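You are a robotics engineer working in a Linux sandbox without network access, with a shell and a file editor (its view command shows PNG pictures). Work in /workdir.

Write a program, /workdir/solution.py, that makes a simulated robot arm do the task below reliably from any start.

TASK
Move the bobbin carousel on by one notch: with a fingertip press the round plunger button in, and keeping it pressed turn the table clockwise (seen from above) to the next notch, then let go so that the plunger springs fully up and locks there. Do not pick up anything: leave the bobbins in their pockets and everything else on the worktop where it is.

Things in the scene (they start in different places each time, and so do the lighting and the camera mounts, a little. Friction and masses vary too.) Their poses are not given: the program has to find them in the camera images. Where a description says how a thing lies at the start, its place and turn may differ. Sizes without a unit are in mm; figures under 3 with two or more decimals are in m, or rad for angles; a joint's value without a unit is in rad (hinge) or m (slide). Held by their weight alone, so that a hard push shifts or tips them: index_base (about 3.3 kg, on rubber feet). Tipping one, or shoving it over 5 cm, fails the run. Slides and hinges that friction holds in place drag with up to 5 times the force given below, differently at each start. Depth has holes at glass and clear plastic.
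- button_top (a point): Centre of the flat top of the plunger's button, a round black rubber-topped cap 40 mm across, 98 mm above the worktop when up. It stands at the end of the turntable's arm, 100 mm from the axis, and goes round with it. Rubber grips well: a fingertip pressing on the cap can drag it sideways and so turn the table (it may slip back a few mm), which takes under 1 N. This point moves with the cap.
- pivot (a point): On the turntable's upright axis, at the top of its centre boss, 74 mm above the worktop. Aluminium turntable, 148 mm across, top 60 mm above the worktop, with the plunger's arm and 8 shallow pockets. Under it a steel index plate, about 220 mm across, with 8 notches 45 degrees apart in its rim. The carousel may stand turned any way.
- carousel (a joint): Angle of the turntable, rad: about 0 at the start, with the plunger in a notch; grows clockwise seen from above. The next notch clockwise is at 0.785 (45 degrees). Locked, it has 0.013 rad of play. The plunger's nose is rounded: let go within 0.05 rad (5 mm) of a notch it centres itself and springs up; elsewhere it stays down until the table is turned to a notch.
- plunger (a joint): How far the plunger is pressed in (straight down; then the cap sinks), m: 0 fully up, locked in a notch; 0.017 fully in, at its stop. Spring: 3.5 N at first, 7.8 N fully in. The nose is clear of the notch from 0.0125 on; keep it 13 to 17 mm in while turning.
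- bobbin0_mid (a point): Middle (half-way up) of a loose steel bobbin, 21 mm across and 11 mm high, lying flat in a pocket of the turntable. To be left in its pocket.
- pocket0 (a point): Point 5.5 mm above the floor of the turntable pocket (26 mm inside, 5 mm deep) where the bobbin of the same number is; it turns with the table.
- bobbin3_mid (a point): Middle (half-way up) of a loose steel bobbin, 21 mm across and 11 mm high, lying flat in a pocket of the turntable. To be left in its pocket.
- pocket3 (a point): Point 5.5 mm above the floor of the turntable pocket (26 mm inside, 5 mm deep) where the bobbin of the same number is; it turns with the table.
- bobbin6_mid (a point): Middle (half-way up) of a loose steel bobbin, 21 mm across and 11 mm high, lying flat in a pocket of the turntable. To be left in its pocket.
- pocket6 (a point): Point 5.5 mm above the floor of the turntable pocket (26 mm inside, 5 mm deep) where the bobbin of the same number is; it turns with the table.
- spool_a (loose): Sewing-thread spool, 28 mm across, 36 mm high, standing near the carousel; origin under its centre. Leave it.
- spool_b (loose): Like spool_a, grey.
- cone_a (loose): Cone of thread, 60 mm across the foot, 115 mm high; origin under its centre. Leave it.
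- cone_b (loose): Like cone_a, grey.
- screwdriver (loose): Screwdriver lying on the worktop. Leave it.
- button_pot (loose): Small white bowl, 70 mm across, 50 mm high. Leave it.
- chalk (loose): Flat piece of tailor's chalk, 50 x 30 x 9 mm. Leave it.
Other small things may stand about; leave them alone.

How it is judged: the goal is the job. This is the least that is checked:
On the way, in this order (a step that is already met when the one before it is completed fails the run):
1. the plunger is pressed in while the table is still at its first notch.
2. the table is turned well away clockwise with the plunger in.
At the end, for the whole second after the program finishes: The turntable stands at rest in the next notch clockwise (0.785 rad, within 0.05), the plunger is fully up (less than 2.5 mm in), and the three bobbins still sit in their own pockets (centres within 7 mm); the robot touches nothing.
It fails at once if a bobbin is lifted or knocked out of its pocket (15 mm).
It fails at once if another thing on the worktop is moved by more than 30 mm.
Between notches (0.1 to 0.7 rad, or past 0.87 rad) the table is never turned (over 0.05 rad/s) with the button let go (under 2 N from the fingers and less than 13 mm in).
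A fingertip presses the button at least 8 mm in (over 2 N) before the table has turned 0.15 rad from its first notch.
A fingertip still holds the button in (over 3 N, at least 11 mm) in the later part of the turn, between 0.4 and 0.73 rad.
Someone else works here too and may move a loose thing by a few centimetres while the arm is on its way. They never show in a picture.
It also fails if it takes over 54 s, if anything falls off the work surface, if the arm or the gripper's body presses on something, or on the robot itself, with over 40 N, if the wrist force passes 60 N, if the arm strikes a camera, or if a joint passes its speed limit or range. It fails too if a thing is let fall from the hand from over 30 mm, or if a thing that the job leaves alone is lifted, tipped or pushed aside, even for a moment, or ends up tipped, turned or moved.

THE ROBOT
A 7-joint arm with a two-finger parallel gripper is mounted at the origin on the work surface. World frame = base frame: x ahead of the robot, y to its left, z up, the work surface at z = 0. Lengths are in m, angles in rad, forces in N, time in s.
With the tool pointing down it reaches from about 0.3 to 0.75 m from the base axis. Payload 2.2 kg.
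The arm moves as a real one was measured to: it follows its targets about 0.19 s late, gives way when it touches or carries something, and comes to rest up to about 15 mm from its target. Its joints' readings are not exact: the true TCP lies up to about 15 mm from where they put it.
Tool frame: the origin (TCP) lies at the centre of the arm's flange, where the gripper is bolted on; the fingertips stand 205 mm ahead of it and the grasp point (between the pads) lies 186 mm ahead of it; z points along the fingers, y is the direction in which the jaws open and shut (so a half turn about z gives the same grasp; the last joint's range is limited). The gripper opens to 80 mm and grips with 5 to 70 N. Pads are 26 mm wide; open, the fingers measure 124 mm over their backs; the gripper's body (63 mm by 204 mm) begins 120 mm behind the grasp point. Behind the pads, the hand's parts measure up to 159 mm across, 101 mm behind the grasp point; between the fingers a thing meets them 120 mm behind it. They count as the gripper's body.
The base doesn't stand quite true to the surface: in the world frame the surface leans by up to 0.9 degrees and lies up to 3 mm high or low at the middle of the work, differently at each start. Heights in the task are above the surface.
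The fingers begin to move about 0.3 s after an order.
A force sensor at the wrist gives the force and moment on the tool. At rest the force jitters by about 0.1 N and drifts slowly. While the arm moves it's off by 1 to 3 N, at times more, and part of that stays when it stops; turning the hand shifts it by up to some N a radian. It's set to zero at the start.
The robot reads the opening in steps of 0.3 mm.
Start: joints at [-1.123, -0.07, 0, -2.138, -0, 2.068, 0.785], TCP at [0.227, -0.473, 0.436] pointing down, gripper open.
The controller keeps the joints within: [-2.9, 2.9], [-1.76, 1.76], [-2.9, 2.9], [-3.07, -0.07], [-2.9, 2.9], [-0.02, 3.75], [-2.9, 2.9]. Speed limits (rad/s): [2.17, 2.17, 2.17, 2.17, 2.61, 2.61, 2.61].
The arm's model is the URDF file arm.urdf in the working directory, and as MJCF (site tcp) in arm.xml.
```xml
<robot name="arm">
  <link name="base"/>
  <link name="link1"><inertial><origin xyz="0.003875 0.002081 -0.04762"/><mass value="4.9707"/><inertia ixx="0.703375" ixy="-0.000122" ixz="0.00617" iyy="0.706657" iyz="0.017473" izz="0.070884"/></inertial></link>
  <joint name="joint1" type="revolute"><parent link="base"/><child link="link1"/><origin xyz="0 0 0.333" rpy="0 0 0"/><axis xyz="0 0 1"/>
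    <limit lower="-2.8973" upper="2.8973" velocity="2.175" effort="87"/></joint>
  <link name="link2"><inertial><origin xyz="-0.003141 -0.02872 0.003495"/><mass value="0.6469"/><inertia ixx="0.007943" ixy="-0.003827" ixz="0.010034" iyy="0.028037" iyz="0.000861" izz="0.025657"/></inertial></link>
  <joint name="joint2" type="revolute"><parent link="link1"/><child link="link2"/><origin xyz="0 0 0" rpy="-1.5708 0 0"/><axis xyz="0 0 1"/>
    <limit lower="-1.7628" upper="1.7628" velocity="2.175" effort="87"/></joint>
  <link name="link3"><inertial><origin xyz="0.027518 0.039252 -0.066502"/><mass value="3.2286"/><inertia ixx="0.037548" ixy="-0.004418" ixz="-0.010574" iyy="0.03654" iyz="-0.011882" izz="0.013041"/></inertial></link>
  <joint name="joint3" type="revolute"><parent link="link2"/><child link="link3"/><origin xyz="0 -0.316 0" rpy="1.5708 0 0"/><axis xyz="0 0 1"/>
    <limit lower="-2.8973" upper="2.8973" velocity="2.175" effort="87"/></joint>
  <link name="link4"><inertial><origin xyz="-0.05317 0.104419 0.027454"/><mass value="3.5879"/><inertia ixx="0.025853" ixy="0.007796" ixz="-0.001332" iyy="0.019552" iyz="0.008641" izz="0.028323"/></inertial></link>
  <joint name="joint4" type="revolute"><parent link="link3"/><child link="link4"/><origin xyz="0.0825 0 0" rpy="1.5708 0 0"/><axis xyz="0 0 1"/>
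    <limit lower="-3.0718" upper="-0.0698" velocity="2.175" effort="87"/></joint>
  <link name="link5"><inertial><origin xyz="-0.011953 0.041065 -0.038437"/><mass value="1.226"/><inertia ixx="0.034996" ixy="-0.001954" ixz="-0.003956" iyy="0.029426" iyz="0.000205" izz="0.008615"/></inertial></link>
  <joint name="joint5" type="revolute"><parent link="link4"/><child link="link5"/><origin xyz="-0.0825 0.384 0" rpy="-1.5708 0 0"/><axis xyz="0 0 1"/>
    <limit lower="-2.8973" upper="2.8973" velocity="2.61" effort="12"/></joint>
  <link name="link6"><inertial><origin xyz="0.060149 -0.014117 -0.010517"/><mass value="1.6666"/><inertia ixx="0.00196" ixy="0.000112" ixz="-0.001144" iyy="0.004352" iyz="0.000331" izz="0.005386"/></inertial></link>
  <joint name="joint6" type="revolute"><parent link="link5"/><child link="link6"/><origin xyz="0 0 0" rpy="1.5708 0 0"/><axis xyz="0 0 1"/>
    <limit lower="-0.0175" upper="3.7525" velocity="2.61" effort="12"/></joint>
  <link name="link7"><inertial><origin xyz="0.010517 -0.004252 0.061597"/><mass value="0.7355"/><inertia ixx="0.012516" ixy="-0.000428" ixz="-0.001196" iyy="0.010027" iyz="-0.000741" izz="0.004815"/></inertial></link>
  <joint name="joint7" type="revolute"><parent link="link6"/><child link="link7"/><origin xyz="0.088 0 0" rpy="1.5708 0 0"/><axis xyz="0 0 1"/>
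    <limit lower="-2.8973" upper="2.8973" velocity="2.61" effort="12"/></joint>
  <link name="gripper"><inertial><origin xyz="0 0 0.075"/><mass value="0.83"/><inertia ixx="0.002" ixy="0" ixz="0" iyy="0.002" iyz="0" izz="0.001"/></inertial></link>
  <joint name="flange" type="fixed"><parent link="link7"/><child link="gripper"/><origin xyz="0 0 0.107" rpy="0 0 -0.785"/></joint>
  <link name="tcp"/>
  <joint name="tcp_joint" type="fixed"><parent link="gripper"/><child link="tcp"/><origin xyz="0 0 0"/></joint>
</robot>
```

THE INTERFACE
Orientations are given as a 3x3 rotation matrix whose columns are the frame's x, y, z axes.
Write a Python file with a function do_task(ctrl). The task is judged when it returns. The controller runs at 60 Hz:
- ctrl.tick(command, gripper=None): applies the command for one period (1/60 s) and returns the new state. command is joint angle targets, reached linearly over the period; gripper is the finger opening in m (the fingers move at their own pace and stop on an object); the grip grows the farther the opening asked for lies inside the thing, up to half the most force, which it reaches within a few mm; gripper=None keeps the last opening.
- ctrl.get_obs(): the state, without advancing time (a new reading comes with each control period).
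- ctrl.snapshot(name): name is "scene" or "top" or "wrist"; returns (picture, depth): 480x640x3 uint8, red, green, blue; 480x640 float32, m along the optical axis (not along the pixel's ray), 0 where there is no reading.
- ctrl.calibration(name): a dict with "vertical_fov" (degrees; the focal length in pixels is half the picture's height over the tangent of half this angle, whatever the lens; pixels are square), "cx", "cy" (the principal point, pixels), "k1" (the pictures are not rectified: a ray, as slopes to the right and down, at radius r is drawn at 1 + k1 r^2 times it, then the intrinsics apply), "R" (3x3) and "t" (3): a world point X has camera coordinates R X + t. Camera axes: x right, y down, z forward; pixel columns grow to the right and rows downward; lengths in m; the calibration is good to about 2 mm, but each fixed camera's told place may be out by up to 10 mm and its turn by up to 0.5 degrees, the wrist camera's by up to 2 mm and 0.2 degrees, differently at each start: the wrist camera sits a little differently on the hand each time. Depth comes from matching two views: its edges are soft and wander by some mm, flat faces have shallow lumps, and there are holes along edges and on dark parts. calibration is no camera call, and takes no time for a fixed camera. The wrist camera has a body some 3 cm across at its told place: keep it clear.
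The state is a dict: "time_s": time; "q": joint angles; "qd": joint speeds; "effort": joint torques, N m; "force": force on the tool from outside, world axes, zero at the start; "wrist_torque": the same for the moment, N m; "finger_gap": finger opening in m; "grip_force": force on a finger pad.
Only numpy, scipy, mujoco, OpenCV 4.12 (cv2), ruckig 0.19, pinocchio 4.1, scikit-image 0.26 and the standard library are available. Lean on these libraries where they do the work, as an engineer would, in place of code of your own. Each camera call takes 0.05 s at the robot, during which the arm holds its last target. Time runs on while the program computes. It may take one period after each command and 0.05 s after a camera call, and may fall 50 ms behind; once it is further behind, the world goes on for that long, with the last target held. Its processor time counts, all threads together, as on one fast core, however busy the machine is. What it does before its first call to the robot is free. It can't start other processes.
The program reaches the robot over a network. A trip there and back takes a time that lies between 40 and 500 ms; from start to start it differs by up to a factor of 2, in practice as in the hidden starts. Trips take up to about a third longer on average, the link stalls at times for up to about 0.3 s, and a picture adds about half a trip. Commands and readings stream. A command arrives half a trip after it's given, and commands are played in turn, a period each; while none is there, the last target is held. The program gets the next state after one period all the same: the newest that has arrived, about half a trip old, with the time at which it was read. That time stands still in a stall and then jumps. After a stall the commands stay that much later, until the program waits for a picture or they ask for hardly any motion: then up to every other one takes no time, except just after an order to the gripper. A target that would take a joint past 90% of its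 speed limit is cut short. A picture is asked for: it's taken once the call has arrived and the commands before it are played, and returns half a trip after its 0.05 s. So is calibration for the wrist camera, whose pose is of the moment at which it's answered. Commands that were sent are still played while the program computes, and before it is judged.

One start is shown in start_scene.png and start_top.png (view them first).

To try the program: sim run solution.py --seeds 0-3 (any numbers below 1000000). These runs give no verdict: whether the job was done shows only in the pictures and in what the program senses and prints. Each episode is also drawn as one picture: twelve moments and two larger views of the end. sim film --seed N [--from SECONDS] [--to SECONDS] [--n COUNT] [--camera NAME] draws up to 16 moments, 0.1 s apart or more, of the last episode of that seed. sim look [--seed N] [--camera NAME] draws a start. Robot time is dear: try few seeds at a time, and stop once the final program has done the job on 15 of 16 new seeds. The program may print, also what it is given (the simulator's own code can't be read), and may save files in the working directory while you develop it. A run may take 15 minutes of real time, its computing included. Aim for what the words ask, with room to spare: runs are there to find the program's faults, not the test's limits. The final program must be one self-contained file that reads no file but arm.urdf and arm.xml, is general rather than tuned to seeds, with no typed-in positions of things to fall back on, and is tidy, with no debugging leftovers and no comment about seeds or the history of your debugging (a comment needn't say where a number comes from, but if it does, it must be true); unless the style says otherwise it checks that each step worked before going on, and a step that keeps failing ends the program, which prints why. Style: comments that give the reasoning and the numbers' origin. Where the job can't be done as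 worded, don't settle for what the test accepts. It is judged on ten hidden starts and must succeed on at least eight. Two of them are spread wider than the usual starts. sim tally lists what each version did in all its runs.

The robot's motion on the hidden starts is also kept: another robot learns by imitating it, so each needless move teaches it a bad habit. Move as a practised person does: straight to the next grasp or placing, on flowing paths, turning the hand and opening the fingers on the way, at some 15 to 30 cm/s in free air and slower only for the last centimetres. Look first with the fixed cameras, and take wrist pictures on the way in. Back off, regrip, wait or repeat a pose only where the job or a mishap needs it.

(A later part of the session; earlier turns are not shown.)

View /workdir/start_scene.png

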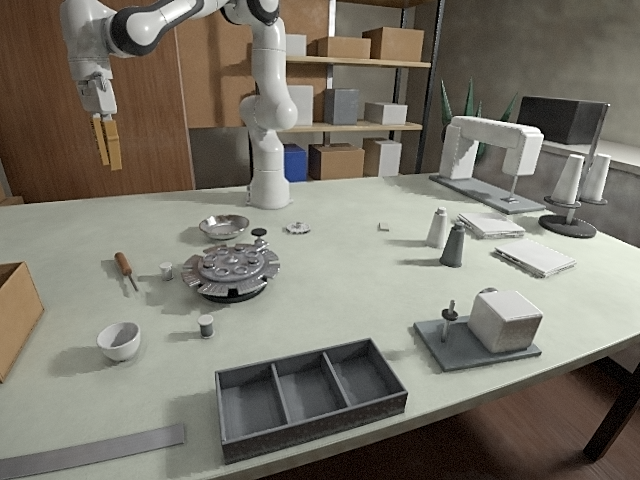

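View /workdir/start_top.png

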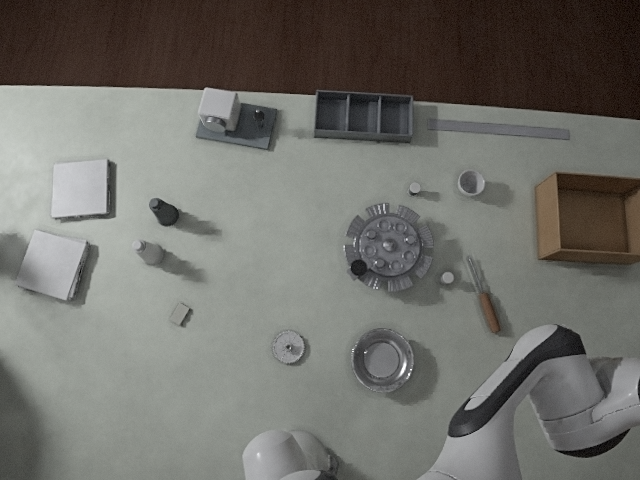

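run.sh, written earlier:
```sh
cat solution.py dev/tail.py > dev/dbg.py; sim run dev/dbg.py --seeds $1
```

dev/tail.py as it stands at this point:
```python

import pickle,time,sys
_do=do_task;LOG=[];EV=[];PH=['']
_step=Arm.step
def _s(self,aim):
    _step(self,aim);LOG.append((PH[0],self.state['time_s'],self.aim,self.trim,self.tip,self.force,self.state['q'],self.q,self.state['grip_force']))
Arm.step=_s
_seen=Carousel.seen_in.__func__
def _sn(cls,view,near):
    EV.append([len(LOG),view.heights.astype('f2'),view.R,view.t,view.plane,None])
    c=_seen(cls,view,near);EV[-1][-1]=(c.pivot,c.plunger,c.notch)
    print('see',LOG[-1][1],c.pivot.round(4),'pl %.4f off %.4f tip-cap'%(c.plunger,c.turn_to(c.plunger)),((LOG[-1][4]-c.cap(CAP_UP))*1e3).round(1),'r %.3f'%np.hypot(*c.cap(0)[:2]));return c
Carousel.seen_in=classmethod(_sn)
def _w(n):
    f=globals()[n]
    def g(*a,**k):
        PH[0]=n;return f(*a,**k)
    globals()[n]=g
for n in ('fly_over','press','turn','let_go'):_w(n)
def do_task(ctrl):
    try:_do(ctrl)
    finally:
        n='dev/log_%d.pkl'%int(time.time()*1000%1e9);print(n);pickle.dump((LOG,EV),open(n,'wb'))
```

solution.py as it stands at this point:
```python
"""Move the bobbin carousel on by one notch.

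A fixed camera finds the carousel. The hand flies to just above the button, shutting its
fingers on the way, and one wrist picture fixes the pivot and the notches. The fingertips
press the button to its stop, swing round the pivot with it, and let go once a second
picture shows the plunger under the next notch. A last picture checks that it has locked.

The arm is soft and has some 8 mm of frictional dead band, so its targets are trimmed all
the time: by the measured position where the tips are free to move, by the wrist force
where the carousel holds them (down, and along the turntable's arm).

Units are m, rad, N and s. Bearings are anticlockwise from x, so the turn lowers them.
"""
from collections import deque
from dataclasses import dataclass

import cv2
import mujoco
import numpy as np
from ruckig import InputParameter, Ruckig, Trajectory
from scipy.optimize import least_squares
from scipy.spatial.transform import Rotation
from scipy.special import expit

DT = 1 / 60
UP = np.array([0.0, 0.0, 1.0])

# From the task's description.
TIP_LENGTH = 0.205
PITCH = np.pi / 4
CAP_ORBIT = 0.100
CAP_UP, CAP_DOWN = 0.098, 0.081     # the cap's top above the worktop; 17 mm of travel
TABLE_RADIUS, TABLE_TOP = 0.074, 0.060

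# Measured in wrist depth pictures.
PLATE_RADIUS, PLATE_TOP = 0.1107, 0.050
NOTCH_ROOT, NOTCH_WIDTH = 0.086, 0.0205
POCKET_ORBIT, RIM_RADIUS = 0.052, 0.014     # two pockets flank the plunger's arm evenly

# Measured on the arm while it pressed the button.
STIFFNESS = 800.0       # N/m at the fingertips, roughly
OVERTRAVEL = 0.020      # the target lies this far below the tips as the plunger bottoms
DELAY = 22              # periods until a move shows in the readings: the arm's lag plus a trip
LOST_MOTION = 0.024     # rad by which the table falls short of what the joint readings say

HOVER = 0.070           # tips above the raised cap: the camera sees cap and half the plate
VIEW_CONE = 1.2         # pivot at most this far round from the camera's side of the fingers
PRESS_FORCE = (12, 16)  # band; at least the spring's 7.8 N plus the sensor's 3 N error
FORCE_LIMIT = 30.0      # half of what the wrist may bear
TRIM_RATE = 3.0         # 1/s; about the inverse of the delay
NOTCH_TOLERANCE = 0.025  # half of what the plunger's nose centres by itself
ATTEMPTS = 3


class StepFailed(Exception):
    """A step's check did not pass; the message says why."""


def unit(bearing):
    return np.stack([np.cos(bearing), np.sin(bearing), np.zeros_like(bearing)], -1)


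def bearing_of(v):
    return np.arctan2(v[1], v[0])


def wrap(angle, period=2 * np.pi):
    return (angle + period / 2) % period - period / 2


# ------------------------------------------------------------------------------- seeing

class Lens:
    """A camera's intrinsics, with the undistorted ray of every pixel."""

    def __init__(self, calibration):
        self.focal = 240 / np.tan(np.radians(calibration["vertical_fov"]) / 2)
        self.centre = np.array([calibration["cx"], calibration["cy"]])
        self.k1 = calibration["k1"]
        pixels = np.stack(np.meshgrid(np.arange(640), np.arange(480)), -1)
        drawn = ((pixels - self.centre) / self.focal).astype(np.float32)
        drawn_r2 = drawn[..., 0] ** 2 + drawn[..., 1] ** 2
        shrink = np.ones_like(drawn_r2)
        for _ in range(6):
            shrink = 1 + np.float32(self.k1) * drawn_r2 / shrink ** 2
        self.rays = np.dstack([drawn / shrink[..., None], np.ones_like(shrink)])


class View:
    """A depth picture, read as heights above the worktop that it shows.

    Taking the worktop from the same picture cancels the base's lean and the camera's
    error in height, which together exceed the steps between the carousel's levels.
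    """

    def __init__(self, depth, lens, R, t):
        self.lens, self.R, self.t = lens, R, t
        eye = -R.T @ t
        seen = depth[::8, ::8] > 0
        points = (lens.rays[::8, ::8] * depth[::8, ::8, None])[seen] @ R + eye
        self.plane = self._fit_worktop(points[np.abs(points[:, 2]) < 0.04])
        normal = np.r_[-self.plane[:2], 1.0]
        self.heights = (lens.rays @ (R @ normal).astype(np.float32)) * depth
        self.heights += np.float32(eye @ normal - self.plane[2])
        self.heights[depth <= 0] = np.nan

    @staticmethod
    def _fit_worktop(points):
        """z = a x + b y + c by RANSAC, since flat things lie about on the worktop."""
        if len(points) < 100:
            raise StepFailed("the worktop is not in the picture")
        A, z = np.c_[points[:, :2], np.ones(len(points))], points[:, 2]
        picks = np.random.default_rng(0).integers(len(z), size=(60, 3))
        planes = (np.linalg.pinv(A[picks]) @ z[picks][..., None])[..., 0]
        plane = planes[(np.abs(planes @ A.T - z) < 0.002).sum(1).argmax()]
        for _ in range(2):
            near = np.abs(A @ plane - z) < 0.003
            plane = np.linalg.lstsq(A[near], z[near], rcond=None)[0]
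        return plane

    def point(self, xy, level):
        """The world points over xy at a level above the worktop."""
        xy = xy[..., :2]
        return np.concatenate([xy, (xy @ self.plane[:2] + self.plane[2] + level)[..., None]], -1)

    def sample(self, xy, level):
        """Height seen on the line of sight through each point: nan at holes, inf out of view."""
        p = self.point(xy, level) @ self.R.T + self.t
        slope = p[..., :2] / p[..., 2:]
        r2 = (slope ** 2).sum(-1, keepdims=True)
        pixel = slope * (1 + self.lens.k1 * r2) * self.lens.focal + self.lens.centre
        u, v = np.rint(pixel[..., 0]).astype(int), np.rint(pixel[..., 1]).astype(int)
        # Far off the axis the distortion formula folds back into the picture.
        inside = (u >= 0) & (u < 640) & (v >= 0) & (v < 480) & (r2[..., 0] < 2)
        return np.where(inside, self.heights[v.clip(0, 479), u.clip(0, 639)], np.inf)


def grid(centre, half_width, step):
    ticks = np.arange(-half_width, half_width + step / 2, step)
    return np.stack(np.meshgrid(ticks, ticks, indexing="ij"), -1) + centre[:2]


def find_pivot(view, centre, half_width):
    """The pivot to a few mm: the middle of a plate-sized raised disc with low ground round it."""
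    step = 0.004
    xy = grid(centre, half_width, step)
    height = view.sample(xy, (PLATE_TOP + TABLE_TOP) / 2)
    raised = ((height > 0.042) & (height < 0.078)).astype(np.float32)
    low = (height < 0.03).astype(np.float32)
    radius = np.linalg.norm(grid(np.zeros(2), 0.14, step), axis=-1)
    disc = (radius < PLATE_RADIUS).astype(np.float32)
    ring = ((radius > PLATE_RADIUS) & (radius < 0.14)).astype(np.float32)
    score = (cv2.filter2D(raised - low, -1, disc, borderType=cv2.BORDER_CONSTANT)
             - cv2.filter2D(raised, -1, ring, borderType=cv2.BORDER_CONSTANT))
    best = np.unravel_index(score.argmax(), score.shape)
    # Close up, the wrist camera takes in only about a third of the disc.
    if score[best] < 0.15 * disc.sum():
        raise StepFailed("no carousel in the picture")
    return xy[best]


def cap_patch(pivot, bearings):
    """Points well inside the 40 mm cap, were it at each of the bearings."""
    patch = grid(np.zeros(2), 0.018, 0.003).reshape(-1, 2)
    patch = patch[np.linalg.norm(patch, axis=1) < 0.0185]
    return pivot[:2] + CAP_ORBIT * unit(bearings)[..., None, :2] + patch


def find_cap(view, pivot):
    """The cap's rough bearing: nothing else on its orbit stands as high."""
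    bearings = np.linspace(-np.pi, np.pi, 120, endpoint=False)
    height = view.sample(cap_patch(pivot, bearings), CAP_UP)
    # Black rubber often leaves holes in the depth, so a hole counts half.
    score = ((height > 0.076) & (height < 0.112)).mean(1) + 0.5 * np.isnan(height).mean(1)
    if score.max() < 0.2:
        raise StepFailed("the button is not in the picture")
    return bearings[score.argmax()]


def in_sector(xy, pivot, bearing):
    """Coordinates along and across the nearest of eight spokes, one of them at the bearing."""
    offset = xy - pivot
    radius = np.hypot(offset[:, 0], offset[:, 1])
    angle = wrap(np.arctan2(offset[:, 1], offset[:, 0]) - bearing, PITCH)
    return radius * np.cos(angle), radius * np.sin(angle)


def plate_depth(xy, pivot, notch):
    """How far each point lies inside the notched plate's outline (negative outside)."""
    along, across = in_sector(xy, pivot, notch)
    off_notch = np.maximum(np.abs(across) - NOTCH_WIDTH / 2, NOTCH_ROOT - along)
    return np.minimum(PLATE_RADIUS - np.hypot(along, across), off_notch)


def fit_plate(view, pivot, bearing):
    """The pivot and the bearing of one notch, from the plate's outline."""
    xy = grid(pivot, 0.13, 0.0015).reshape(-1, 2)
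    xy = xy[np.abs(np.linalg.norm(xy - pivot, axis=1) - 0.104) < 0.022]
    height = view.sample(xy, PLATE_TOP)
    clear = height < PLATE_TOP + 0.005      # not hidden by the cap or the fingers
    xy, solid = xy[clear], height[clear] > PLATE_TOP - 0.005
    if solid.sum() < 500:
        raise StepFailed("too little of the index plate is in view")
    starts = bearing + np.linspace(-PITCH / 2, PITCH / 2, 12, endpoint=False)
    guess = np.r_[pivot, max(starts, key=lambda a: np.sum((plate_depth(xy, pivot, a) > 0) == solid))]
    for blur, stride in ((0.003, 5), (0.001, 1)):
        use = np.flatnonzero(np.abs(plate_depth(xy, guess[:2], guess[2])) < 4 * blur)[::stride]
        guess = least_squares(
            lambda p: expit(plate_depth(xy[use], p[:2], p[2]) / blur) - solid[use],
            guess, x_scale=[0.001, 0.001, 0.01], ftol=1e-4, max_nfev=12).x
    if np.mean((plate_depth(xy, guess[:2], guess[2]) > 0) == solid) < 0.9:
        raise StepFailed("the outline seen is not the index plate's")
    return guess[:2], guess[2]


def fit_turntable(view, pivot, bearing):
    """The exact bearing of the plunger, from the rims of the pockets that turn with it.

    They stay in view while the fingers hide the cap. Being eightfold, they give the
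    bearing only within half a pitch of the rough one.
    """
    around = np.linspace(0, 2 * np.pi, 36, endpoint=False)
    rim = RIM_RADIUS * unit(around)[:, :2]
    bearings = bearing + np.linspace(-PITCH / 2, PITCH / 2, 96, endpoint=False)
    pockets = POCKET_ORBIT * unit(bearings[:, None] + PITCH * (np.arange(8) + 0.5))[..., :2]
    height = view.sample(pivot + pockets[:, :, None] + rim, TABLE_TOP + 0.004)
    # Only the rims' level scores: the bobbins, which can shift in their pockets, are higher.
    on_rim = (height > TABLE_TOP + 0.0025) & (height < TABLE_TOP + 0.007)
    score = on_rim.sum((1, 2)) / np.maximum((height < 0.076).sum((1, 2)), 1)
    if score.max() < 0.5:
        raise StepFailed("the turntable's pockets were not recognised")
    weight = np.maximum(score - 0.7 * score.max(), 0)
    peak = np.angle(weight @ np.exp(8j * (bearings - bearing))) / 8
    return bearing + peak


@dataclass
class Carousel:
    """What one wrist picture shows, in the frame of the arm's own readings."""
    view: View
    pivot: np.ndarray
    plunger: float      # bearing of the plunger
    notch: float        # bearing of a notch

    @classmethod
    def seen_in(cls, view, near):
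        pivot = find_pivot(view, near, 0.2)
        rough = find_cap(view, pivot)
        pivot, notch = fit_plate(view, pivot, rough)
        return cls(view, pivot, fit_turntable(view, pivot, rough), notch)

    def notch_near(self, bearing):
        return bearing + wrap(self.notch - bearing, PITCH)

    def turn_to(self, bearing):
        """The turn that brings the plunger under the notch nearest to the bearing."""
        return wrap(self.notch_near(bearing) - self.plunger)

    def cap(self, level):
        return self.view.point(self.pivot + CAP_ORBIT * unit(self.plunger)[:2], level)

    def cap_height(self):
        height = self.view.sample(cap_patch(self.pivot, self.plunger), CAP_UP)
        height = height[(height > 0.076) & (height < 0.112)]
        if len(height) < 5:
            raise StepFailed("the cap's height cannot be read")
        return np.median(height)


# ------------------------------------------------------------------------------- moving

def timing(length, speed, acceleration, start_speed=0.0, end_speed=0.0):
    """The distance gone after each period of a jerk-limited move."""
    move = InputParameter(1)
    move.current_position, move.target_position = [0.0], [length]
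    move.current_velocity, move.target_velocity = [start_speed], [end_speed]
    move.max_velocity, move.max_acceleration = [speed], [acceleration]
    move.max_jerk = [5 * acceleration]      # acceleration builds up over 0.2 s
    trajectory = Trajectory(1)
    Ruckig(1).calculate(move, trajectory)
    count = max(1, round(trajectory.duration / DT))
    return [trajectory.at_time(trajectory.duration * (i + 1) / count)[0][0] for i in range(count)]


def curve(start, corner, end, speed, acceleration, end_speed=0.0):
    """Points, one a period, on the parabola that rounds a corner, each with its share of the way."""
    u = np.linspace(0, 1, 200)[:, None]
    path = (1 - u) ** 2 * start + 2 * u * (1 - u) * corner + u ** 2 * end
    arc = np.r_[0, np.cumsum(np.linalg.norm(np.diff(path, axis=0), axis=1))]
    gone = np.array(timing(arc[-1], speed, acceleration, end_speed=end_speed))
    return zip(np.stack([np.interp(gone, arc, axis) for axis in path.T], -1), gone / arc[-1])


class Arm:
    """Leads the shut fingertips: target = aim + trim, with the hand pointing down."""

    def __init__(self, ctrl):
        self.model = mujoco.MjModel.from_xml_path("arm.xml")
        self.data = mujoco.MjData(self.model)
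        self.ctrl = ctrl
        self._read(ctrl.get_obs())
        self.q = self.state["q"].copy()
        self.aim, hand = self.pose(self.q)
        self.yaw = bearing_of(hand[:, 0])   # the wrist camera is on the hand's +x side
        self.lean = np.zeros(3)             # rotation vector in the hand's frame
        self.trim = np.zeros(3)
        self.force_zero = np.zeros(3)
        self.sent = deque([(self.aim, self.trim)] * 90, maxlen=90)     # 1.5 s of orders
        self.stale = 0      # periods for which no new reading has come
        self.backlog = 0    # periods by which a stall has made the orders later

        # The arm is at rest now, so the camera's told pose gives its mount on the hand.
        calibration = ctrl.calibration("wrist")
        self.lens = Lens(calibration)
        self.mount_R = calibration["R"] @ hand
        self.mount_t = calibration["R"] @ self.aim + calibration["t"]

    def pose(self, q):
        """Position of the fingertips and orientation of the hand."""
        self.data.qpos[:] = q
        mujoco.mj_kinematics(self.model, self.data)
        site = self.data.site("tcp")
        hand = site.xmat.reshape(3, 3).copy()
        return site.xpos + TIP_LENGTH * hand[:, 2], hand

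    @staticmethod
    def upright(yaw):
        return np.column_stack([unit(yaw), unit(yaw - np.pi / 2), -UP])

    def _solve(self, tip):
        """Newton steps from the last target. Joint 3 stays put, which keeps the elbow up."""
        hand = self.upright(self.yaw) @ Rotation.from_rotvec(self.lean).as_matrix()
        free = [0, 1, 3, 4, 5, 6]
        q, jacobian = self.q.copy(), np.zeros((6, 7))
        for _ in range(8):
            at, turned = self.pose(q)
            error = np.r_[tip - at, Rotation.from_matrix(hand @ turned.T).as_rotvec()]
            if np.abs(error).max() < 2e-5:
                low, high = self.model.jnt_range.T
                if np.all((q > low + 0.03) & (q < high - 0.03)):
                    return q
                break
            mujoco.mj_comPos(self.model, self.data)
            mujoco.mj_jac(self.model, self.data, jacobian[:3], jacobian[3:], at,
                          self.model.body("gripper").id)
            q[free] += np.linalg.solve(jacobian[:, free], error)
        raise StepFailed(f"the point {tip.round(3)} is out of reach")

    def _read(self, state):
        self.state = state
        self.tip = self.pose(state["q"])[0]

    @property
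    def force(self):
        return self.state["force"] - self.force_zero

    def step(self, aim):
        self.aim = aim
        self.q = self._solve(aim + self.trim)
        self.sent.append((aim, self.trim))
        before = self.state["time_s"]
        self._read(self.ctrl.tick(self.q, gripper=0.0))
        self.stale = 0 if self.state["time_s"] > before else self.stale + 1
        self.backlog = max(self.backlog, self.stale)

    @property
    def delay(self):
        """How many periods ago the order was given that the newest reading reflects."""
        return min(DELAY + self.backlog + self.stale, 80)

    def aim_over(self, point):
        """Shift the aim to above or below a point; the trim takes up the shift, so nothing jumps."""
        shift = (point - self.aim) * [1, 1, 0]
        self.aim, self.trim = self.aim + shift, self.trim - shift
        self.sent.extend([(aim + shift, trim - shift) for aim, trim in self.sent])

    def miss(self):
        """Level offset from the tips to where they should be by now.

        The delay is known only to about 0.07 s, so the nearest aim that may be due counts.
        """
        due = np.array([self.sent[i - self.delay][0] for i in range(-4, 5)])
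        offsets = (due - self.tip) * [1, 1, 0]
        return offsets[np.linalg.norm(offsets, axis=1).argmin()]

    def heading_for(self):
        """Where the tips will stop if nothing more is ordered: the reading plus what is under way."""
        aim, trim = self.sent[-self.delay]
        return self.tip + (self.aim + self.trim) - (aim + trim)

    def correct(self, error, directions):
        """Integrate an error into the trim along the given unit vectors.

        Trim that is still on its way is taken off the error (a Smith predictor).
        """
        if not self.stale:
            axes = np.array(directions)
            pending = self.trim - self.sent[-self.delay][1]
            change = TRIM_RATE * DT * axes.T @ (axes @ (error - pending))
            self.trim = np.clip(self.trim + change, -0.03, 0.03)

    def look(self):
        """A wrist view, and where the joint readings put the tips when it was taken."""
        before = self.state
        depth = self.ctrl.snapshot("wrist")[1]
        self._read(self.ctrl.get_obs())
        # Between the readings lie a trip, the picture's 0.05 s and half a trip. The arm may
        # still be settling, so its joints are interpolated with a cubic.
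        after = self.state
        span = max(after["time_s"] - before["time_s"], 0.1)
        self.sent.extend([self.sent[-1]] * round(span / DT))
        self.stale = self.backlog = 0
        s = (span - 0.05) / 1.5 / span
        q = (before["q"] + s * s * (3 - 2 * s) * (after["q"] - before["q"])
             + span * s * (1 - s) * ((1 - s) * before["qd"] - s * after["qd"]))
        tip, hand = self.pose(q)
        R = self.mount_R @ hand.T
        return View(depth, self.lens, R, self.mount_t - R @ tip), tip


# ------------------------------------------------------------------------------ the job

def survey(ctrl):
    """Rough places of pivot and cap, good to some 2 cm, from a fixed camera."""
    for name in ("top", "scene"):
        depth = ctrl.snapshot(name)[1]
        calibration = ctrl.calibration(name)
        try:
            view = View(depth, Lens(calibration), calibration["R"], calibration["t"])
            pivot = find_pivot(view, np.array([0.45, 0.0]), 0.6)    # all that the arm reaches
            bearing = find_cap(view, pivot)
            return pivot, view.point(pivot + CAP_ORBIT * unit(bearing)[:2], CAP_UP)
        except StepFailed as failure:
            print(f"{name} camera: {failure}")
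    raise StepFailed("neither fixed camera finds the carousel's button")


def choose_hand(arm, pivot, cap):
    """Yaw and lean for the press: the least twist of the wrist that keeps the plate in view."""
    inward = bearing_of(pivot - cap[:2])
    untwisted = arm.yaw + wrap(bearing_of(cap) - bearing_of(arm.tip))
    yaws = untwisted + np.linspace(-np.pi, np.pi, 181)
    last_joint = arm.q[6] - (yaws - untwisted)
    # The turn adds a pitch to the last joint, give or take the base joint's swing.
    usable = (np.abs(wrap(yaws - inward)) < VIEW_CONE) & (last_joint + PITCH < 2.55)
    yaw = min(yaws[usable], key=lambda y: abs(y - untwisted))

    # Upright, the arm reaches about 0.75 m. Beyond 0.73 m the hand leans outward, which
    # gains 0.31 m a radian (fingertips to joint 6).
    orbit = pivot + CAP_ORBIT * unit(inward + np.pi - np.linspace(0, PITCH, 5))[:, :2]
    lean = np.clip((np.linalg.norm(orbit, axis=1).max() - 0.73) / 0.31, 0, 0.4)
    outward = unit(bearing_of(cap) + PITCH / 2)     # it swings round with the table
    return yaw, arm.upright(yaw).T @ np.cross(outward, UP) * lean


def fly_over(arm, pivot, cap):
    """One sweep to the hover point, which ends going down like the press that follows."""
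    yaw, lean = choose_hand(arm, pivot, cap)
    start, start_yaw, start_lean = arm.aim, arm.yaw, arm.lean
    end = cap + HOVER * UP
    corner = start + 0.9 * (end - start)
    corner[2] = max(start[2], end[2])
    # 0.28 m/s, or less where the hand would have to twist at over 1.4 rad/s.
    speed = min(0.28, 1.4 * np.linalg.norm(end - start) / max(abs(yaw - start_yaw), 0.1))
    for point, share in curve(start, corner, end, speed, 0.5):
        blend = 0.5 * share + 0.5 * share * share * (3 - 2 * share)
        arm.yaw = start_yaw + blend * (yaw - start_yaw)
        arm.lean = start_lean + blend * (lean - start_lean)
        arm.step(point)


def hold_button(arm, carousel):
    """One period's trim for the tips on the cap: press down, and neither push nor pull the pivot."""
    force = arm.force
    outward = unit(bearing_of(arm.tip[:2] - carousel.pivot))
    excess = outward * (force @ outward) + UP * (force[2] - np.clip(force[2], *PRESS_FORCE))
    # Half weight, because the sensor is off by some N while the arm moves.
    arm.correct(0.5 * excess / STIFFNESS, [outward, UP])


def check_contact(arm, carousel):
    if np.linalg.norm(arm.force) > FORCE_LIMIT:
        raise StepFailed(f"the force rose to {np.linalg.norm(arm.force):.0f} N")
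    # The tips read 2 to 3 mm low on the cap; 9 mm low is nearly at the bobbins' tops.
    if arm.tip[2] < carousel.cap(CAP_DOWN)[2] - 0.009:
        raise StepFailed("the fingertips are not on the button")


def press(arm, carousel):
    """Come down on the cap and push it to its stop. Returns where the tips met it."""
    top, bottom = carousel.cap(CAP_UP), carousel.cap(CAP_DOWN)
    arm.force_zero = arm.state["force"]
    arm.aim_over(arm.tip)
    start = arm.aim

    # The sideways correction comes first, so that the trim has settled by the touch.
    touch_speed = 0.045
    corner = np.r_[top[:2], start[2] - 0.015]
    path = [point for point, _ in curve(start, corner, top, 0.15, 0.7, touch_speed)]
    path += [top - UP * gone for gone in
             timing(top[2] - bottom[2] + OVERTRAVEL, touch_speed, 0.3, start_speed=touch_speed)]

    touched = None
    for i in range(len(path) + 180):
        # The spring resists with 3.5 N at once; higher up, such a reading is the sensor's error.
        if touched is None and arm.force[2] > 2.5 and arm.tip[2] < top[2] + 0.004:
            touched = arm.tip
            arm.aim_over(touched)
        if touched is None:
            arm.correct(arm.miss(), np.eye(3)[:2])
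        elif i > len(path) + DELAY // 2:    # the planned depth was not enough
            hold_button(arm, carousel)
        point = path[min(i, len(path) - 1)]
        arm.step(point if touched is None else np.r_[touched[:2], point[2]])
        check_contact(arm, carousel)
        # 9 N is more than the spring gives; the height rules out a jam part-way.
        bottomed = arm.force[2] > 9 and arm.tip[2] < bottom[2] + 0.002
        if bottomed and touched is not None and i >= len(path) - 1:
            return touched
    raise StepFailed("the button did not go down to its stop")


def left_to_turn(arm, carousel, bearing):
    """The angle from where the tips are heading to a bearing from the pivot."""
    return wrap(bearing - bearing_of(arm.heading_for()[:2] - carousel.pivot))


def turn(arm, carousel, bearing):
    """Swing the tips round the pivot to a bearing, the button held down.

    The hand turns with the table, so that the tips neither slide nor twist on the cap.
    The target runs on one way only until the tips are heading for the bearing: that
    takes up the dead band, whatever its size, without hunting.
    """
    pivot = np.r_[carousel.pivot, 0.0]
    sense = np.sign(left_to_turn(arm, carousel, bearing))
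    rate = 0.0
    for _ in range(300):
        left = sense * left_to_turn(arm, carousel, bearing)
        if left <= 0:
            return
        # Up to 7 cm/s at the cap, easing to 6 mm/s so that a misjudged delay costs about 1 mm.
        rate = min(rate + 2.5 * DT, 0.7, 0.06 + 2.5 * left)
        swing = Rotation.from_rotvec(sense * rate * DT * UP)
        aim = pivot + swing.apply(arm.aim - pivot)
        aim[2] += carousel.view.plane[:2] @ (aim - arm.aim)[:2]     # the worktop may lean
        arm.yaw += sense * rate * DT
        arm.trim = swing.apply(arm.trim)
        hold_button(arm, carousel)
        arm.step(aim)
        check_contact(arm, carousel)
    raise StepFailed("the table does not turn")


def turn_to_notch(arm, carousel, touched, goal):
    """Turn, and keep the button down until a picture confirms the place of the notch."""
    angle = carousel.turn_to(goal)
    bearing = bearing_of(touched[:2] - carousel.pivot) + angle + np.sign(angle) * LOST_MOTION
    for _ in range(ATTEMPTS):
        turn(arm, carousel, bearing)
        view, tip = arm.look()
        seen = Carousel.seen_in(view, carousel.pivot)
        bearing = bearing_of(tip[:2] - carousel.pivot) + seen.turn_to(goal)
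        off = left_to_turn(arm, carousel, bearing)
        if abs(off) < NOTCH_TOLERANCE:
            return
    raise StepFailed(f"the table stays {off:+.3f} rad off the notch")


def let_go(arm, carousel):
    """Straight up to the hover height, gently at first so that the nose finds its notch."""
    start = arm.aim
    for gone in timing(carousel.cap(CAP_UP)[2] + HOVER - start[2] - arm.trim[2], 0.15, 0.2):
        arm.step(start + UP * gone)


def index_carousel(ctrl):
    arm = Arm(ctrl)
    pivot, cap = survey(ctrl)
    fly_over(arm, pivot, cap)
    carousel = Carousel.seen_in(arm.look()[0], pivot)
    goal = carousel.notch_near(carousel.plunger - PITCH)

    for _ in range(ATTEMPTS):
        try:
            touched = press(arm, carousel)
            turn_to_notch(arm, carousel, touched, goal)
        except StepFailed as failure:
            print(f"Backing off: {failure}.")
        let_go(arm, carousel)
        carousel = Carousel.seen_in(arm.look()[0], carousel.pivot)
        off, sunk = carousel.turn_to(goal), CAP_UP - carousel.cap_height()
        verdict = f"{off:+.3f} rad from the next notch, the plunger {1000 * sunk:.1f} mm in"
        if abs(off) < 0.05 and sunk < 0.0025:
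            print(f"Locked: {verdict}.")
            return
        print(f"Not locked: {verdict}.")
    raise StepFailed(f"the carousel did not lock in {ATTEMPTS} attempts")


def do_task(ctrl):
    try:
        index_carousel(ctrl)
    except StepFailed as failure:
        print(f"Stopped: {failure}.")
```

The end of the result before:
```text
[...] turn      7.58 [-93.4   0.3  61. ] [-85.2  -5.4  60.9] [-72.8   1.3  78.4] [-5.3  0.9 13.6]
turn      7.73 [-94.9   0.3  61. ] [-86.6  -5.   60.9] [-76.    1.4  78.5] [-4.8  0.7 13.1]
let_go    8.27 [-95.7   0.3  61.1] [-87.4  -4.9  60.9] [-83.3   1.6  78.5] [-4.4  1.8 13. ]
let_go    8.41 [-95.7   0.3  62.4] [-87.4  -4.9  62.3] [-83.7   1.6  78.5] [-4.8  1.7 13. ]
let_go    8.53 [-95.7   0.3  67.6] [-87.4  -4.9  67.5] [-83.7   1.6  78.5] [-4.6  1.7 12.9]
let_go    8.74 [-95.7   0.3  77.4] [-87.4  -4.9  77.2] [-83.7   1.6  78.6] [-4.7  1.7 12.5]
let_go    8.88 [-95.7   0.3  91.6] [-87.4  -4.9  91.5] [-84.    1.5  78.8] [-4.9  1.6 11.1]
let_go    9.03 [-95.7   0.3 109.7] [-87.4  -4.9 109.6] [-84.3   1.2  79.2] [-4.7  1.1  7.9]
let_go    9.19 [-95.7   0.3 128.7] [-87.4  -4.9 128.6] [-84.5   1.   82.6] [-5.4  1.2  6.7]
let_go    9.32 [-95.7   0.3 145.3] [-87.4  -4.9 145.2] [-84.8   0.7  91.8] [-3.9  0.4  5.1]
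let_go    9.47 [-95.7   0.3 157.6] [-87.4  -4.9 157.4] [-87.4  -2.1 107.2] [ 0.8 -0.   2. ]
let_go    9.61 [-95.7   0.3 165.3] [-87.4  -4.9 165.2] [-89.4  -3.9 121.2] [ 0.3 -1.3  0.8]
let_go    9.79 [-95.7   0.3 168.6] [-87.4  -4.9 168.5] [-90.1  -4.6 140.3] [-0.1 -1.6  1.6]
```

```bash
cd /workdir; python3 - <<'E'
s=open('solution.py').read()
def rep(a,b):
    global s
    assert s.count(a)==1,a
    s=s.replace(a,b)
rep("LOST_MOTION = 0.024     # rad by which the table falls short of what the joint readings say",
    "LOST_MOTION = 0.015     # rad: the readings overstate a turn by 0.025, the arm coasts on 0.01")
rep("OVERTRAVEL = 0.020      # the target lies this far below the tips as the plunger bottoms",
    "OVERTRAVEL = 0.022      # a target this far below the plunger's stop presses with 12 to 16 N")
rep("PRESS_FORCE = (12, 16)  # band; at least the spring's 7.8 N plus the sensor's 3 N error",
    "PRESS_FORCE = (13, 16)  # band: the spring's 7.8 N, plus 5 N that the moving arm may shed")
rep("NOTCH_TOLERANCE = 0.025  # half of what the plunger's nose centres by itself","NOTCH_TOLERANCE = 0.03  # well inside the 0.05 rad from which the nose centres itself")
rep('''    # The tips read 2 to 3 mm low on the cap; 9 mm low is nearly at the bobbins' tops.
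    if arm.tip[2] < carousel.cap(CAP_DOWN)[2] - 0.009:
''','''    # Below the plunger's stop with no spring against them, the tips have missed or slid off.
    if arm.tip[2] < carousel.cap(CAP_DOWN)[2] - 0.005 and arm.force[2] < 3:
''')
rep('''    """The cap's rough bearing: nothing else on its orbit stands as high."""''','''    """The cap's rough bearing, or None if hidden. Nothing else on its orbit stands as high."""''')
rep('''    if score.max() < 0.2:
        raise StepFailed("the button is not in the picture")
    return bearings[score.argmax()]''','''    return bearings[score.argmax()] if score.max() > 0.2 else None''')
rep('''    def seen_in(cls, view, near):
        pivot = find_pivot(view, near, 0.2)
        rough = find_cap(view, pivot)
''','''    def seen_in(cls, view, near, expected):
        """Search round `near`; the plunger's `expected` bearing serves if the fingers hide the cap."""
        pivot = find_pivot(view, near, 0.2)
        rough = find_cap(view, pivot)
        if rough is None:
            rough = expected
''')
rep('''            bearing = find_cap(view, pivot)
''','''            bearing = find_cap(view, pivot)
            if bearing is None:
                raise StepFailed("the button is not in the picture")
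''')
rep("Carousel.seen_in(view, carousel.pivot)","Carousel.seen_in(view, carousel.pivot, bearing)")
rep("seen_in(arm.look()[0], pivot)","seen_in(arm.look()[0], pivot, bearing_of(cap[:2] - pivot))")
rep("seen_in(arm.look()[0], carousel.pivot)","seen_in(arm.look()[0], carousel.pivot,\n                                    bearing_of(arm.tip[:2] - carousel.pivot))")
rep('''        self.aim = aim
        self.q = self._solve(aim + self.trim)
''','''        self.q = self._solve(aim + self.trim)
        self.aim = aim
''')
rep("arm.trim[2], 0.15, 0.2)","arm.trim[2], 0.18, 0.3)")
open('solution.py','w').write(s)
t=open('dev/tail.py').read()
t=t.replace("view,near)","view,near,ex)")
t=t.replace("    try:_do(ctrl)\n","    try:\n        _do(ctrl)\n").replace("    finally:\n","""    finally:
        T=[l for l in LOG if l[0]=='turn']
        if T:print('turn s %.2f Fz %.1f..%.1f Fxy %.1f dz %.1f'%(len(T)/60,min(l[5][2] for l in T),max(l[5][2] for l in T),max(np.hypot(*l[5][:2]) for l in T),1e3*(max(l[4][2] for l in T)-T[0][4][2])))
""")
open('dev/tail.py','w').write(t)
E
sh dev/run.sh 10-17 | tee dev/out
```

```text
seed 10: ran (11.57 s)
  peaks (forces smoothed over 0.04 s; joint_speed as a share of its limit): {'wrist_N': 15.35, 'joint_speed': 0.31}
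  printed:
    see 2.7417 [ 0.6149 -0.0846] pl -2.3986 off 0.0046 tip-cap [-32.5  -1.5  75.6] r 0.562
    see 7.4667 [ 0.6193 -0.08  ] pl -3.1217 off -0.0523 tip-cap [ -1.9  -1.9 -18.4] r 0.526
    see 8.2083 [ 0.6194 -0.0799] pl -3.1506 off -0.0261 tip-cap [ -1.9   0.2 -18.3] r 0.525
    see 9.8833 [ 0.6195 -0.0818] pl 3.1091 off -0.0047 tip-cap [-1.2  3.8 53.9] r 0.525
    Locked: -0.005 rad from the next notch, the plunger 0.0 mm in.
    turn s 2.77 Fz 9.8..16.2 Fxy 5.5 dz 0.0
    dev/log_224309223.pkl
seed 11: ran (10.62 s)
  peaks (forces smoothed over 0.04 s; joint_speed as a share of its limit): {'wrist_N': 18.21, 'joint_speed': 0.33}
  printed:
    see 2.65 [ 0.5324 -0.0986] pl -2.9265 off 0.0018 tip-cap [-25.7  -1.6  78.5] r 0.451
    see 7.2167 [ 0.5351 -0.0933] pl 2.6222 off -0.0407 tip-cap [ -2.1  -2.7 -18.5] r 0.450
    see 8.9667 [ 0.5351 -0.0955] pl 2.5871 off -0.0104 tip-cap [ 2.7  0.5 53.2] r 0.452
    Locked: -0.010 rad from the next notch, the plunger -0.1 mm in.
    turn s 2.30 Fz 10.8..17.9 Fxy 7.9 dz 0.2
    dev/log_224309463.pkl
seed 12: ran (11.62 s)
  peaks (forces smoothed over 0.04 s; joint_speed as a share of its limit): {'wrist_N': 14.24, 'joint_speed': 0.31}
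  printed:
    see 3.4583 [0.6458 0.0976] pl -2.0852 off 0.0018 tip-cap [-52.4 -23.1  80. ] r 0.597
    see 7.925 [0.6487 0.105 ] pl -2.8332 off -0.0221 tip-cap [ -1.9 -10.7 -21. ] r 0.558
    see 9.7917 [0.6493 0.1027] pl -2.8622 off -0.0038 tip-cap [-0.4  3.1 53. ] r 0.558
    Locked: -0.004 rad from the next notch, the plunger 0.1 mm in.
    turn s 1.87 Fz 8.2..15.3 Fxy 6.0 dz 0.2
    dev/log_224308617.pkl
seed 13: ran (10.34 s)
  peaks (forces smoothed over 0.04 s; joint_speed as a share of its limit): {'wrist_N': 14.49, 'joint_speed': 0.29}
  printed:
    see 2.875 [ 0.5758 -0.0407] pl -1.7518 off 0.0003 tip-cap [-20.2  13.8  74.7] r 0.575
    see 6.7833 [ 0.5746 -0.0363] pl -2.4711 off -0.0503 tip-cap [  7.5  -9.5 -19.6] r 0.506
    see 8.6917 [ 0.5752 -0.0378] pl -2.5248 off -0.0143 tip-cap [-3.   1.6 55.5] r 0.503
    Locked: -0.014 rad from the next notch, the plunger -0.3 mm in.
    turn s 1.80 Fz 9.6..15.0 Fxy 4.2 dz 0.3
    dev/log_224307128.pkl
seed 14: ran (12.72 s)
  peaks (forces smoothed over 0.04 s; joint_speed as a share of its limit): {'wrist_N': 14.9, 'joint_speed': 0.32}
  printed:
    see 3.425 [0.6028 0.0742] pl 2.7795 off 0.0003 tip-cap [-30.9  -1.2  74.9] r 0.521
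    see 7.1917 [0.603  0.0761] pl 1.9923 off 0.0079 tip-cap [ -2.3  -1.7 -18.6] r 0.587
    see 9.35 [0.6028 0.0761] pl 1.9835 off 0.0145 tip-cap [  2.4   0.6 -18.7] r 0.587
    see 11.1 [0.6039 0.0745] pl 2.0100 off -0.0138 tip-cap [-9.9 -1.8 55.9] r 0.585
    Locked: -0.014 rad from the next notch, the plunger -0.4 mm in.
    turn s 3.52 Fz 9.5..16.3 Fxy 6.1 dz 1.0
    dev/log_224324019.pkl
seed 15: ran (14.65 s)
  peaks (forces smoothed over 0.04 s; joint_speed as a share of its limit): {'wrist_N': 16.18, 'joint_speed': 0.33}
  printed:
    see 3.6583 [0.5752 0.1912] pl -2.7289 off 0.0006 tip-cap [-30.5 -22.4  77.7] r 0.507
    see 7.9333 [0.5785 0.1922] pl 2.7602 off 0.0212 tip-cap [ -2.4  -9.9 -19.9] r 0.537
    see 9.175 [0.5784 0.1918] pl 2.7154 off 0.0455 tip-cap [  2.7   2.1 -19.7] r 0.540
    see 10.9417 [0.5784 0.1928] pl 2.7626 off 0.0026 tip-cap [  3.9   4.6 -19.8] r 0.537
    see 12.875 [0.5792 0.1911] pl 2.7807 off -0.0155 tip-cap [-3.3 -3.  46.9] r 0.536
    Locked: -0.015 rad from the next notch, the plunger -0.5 mm in.
    turn s 3.77 Fz 9.4..16.2 Fxy 6.0 dz 1.5
    dev/log_224329153.pkl
seed 16: ran (10.56 s)
  peaks (forces smoothed over 0.04 s; joint_speed as a share of its limit): {'wrist_N': 14.21, 'joint_speed': 0.36}
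  printed:
    see 2.55 [ 0.48   -0.1043] pl -1.3487 off 0.0006 tip-cap [-27.6  -0.6  74.3] r 0.541
    see 6.975 [ 0.4803 -0.0992] pl -2.0937 off -0.0283 tip-cap [  0.1  -2.2 -19.7] r 0.469
    see 8.7667 [ 0.4804 -0.1011] pl -2.1290 off -0.0012 tip-cap [-6.7  2.6 44.9] r 0.466
    Locked: -0.001 rad from the next notch, the plunger -0.4 mm in.
    turn s 2.27 Fz 10.7..15.0 Fxy 6.0 dz 0.3
    dev/log_224322619.pkl
seed 17: ran (10.67 s)
  peaks (forces smoothed over 0.04 s; joint_speed as a share of its limit): {'wrist_N': 15.0, 'joint_speed': 0.41}
  printed:
    see 2.4667 [ 0.4791 -0.16  ] pl -1.3650 off -0.0010 tip-cap [-32.6  17.6  74.9] r 0.562
    see 7.0417 [ 0.4792 -0.1579] pl -2.1387 off 0.0008 tip-cap [  4.9  -1.8 -19.8] r 0.490
    see 8.9167 [ 0.4788 -0.1594] pl -2.1621 off 0.0121 tip-cap [-7.8  7.  50.9] r 0.488
    Locked: +0.012 rad from the next notch, the plunger -0.4 mm in.
    turn s 2.22 Fz 10.8..14.9 Fxy 6.2 dz 0.2
    dev/log_224323456.pkl
seed 10 drawn, picture: /workdir/pics/film_23_10.png
seed 11 drawn, picture: /workdir/pics/film_23_11.png
seed 12 drawn, picture: /workdir/pics/film_23_12.png
seed 13 drawn, picture: /workdir/pics/film_23_13.png
seed 14 drawn, picture: /workdir/pics/film_23_14.png
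seed 15 drawn, picture: /workdir/pics/film_23_15.png
seed 16 drawn, picture: /workdir/pics/film_23_16.png
seed 17 drawn, picture: /workdir/pics/film_23_17.png
8 run
```

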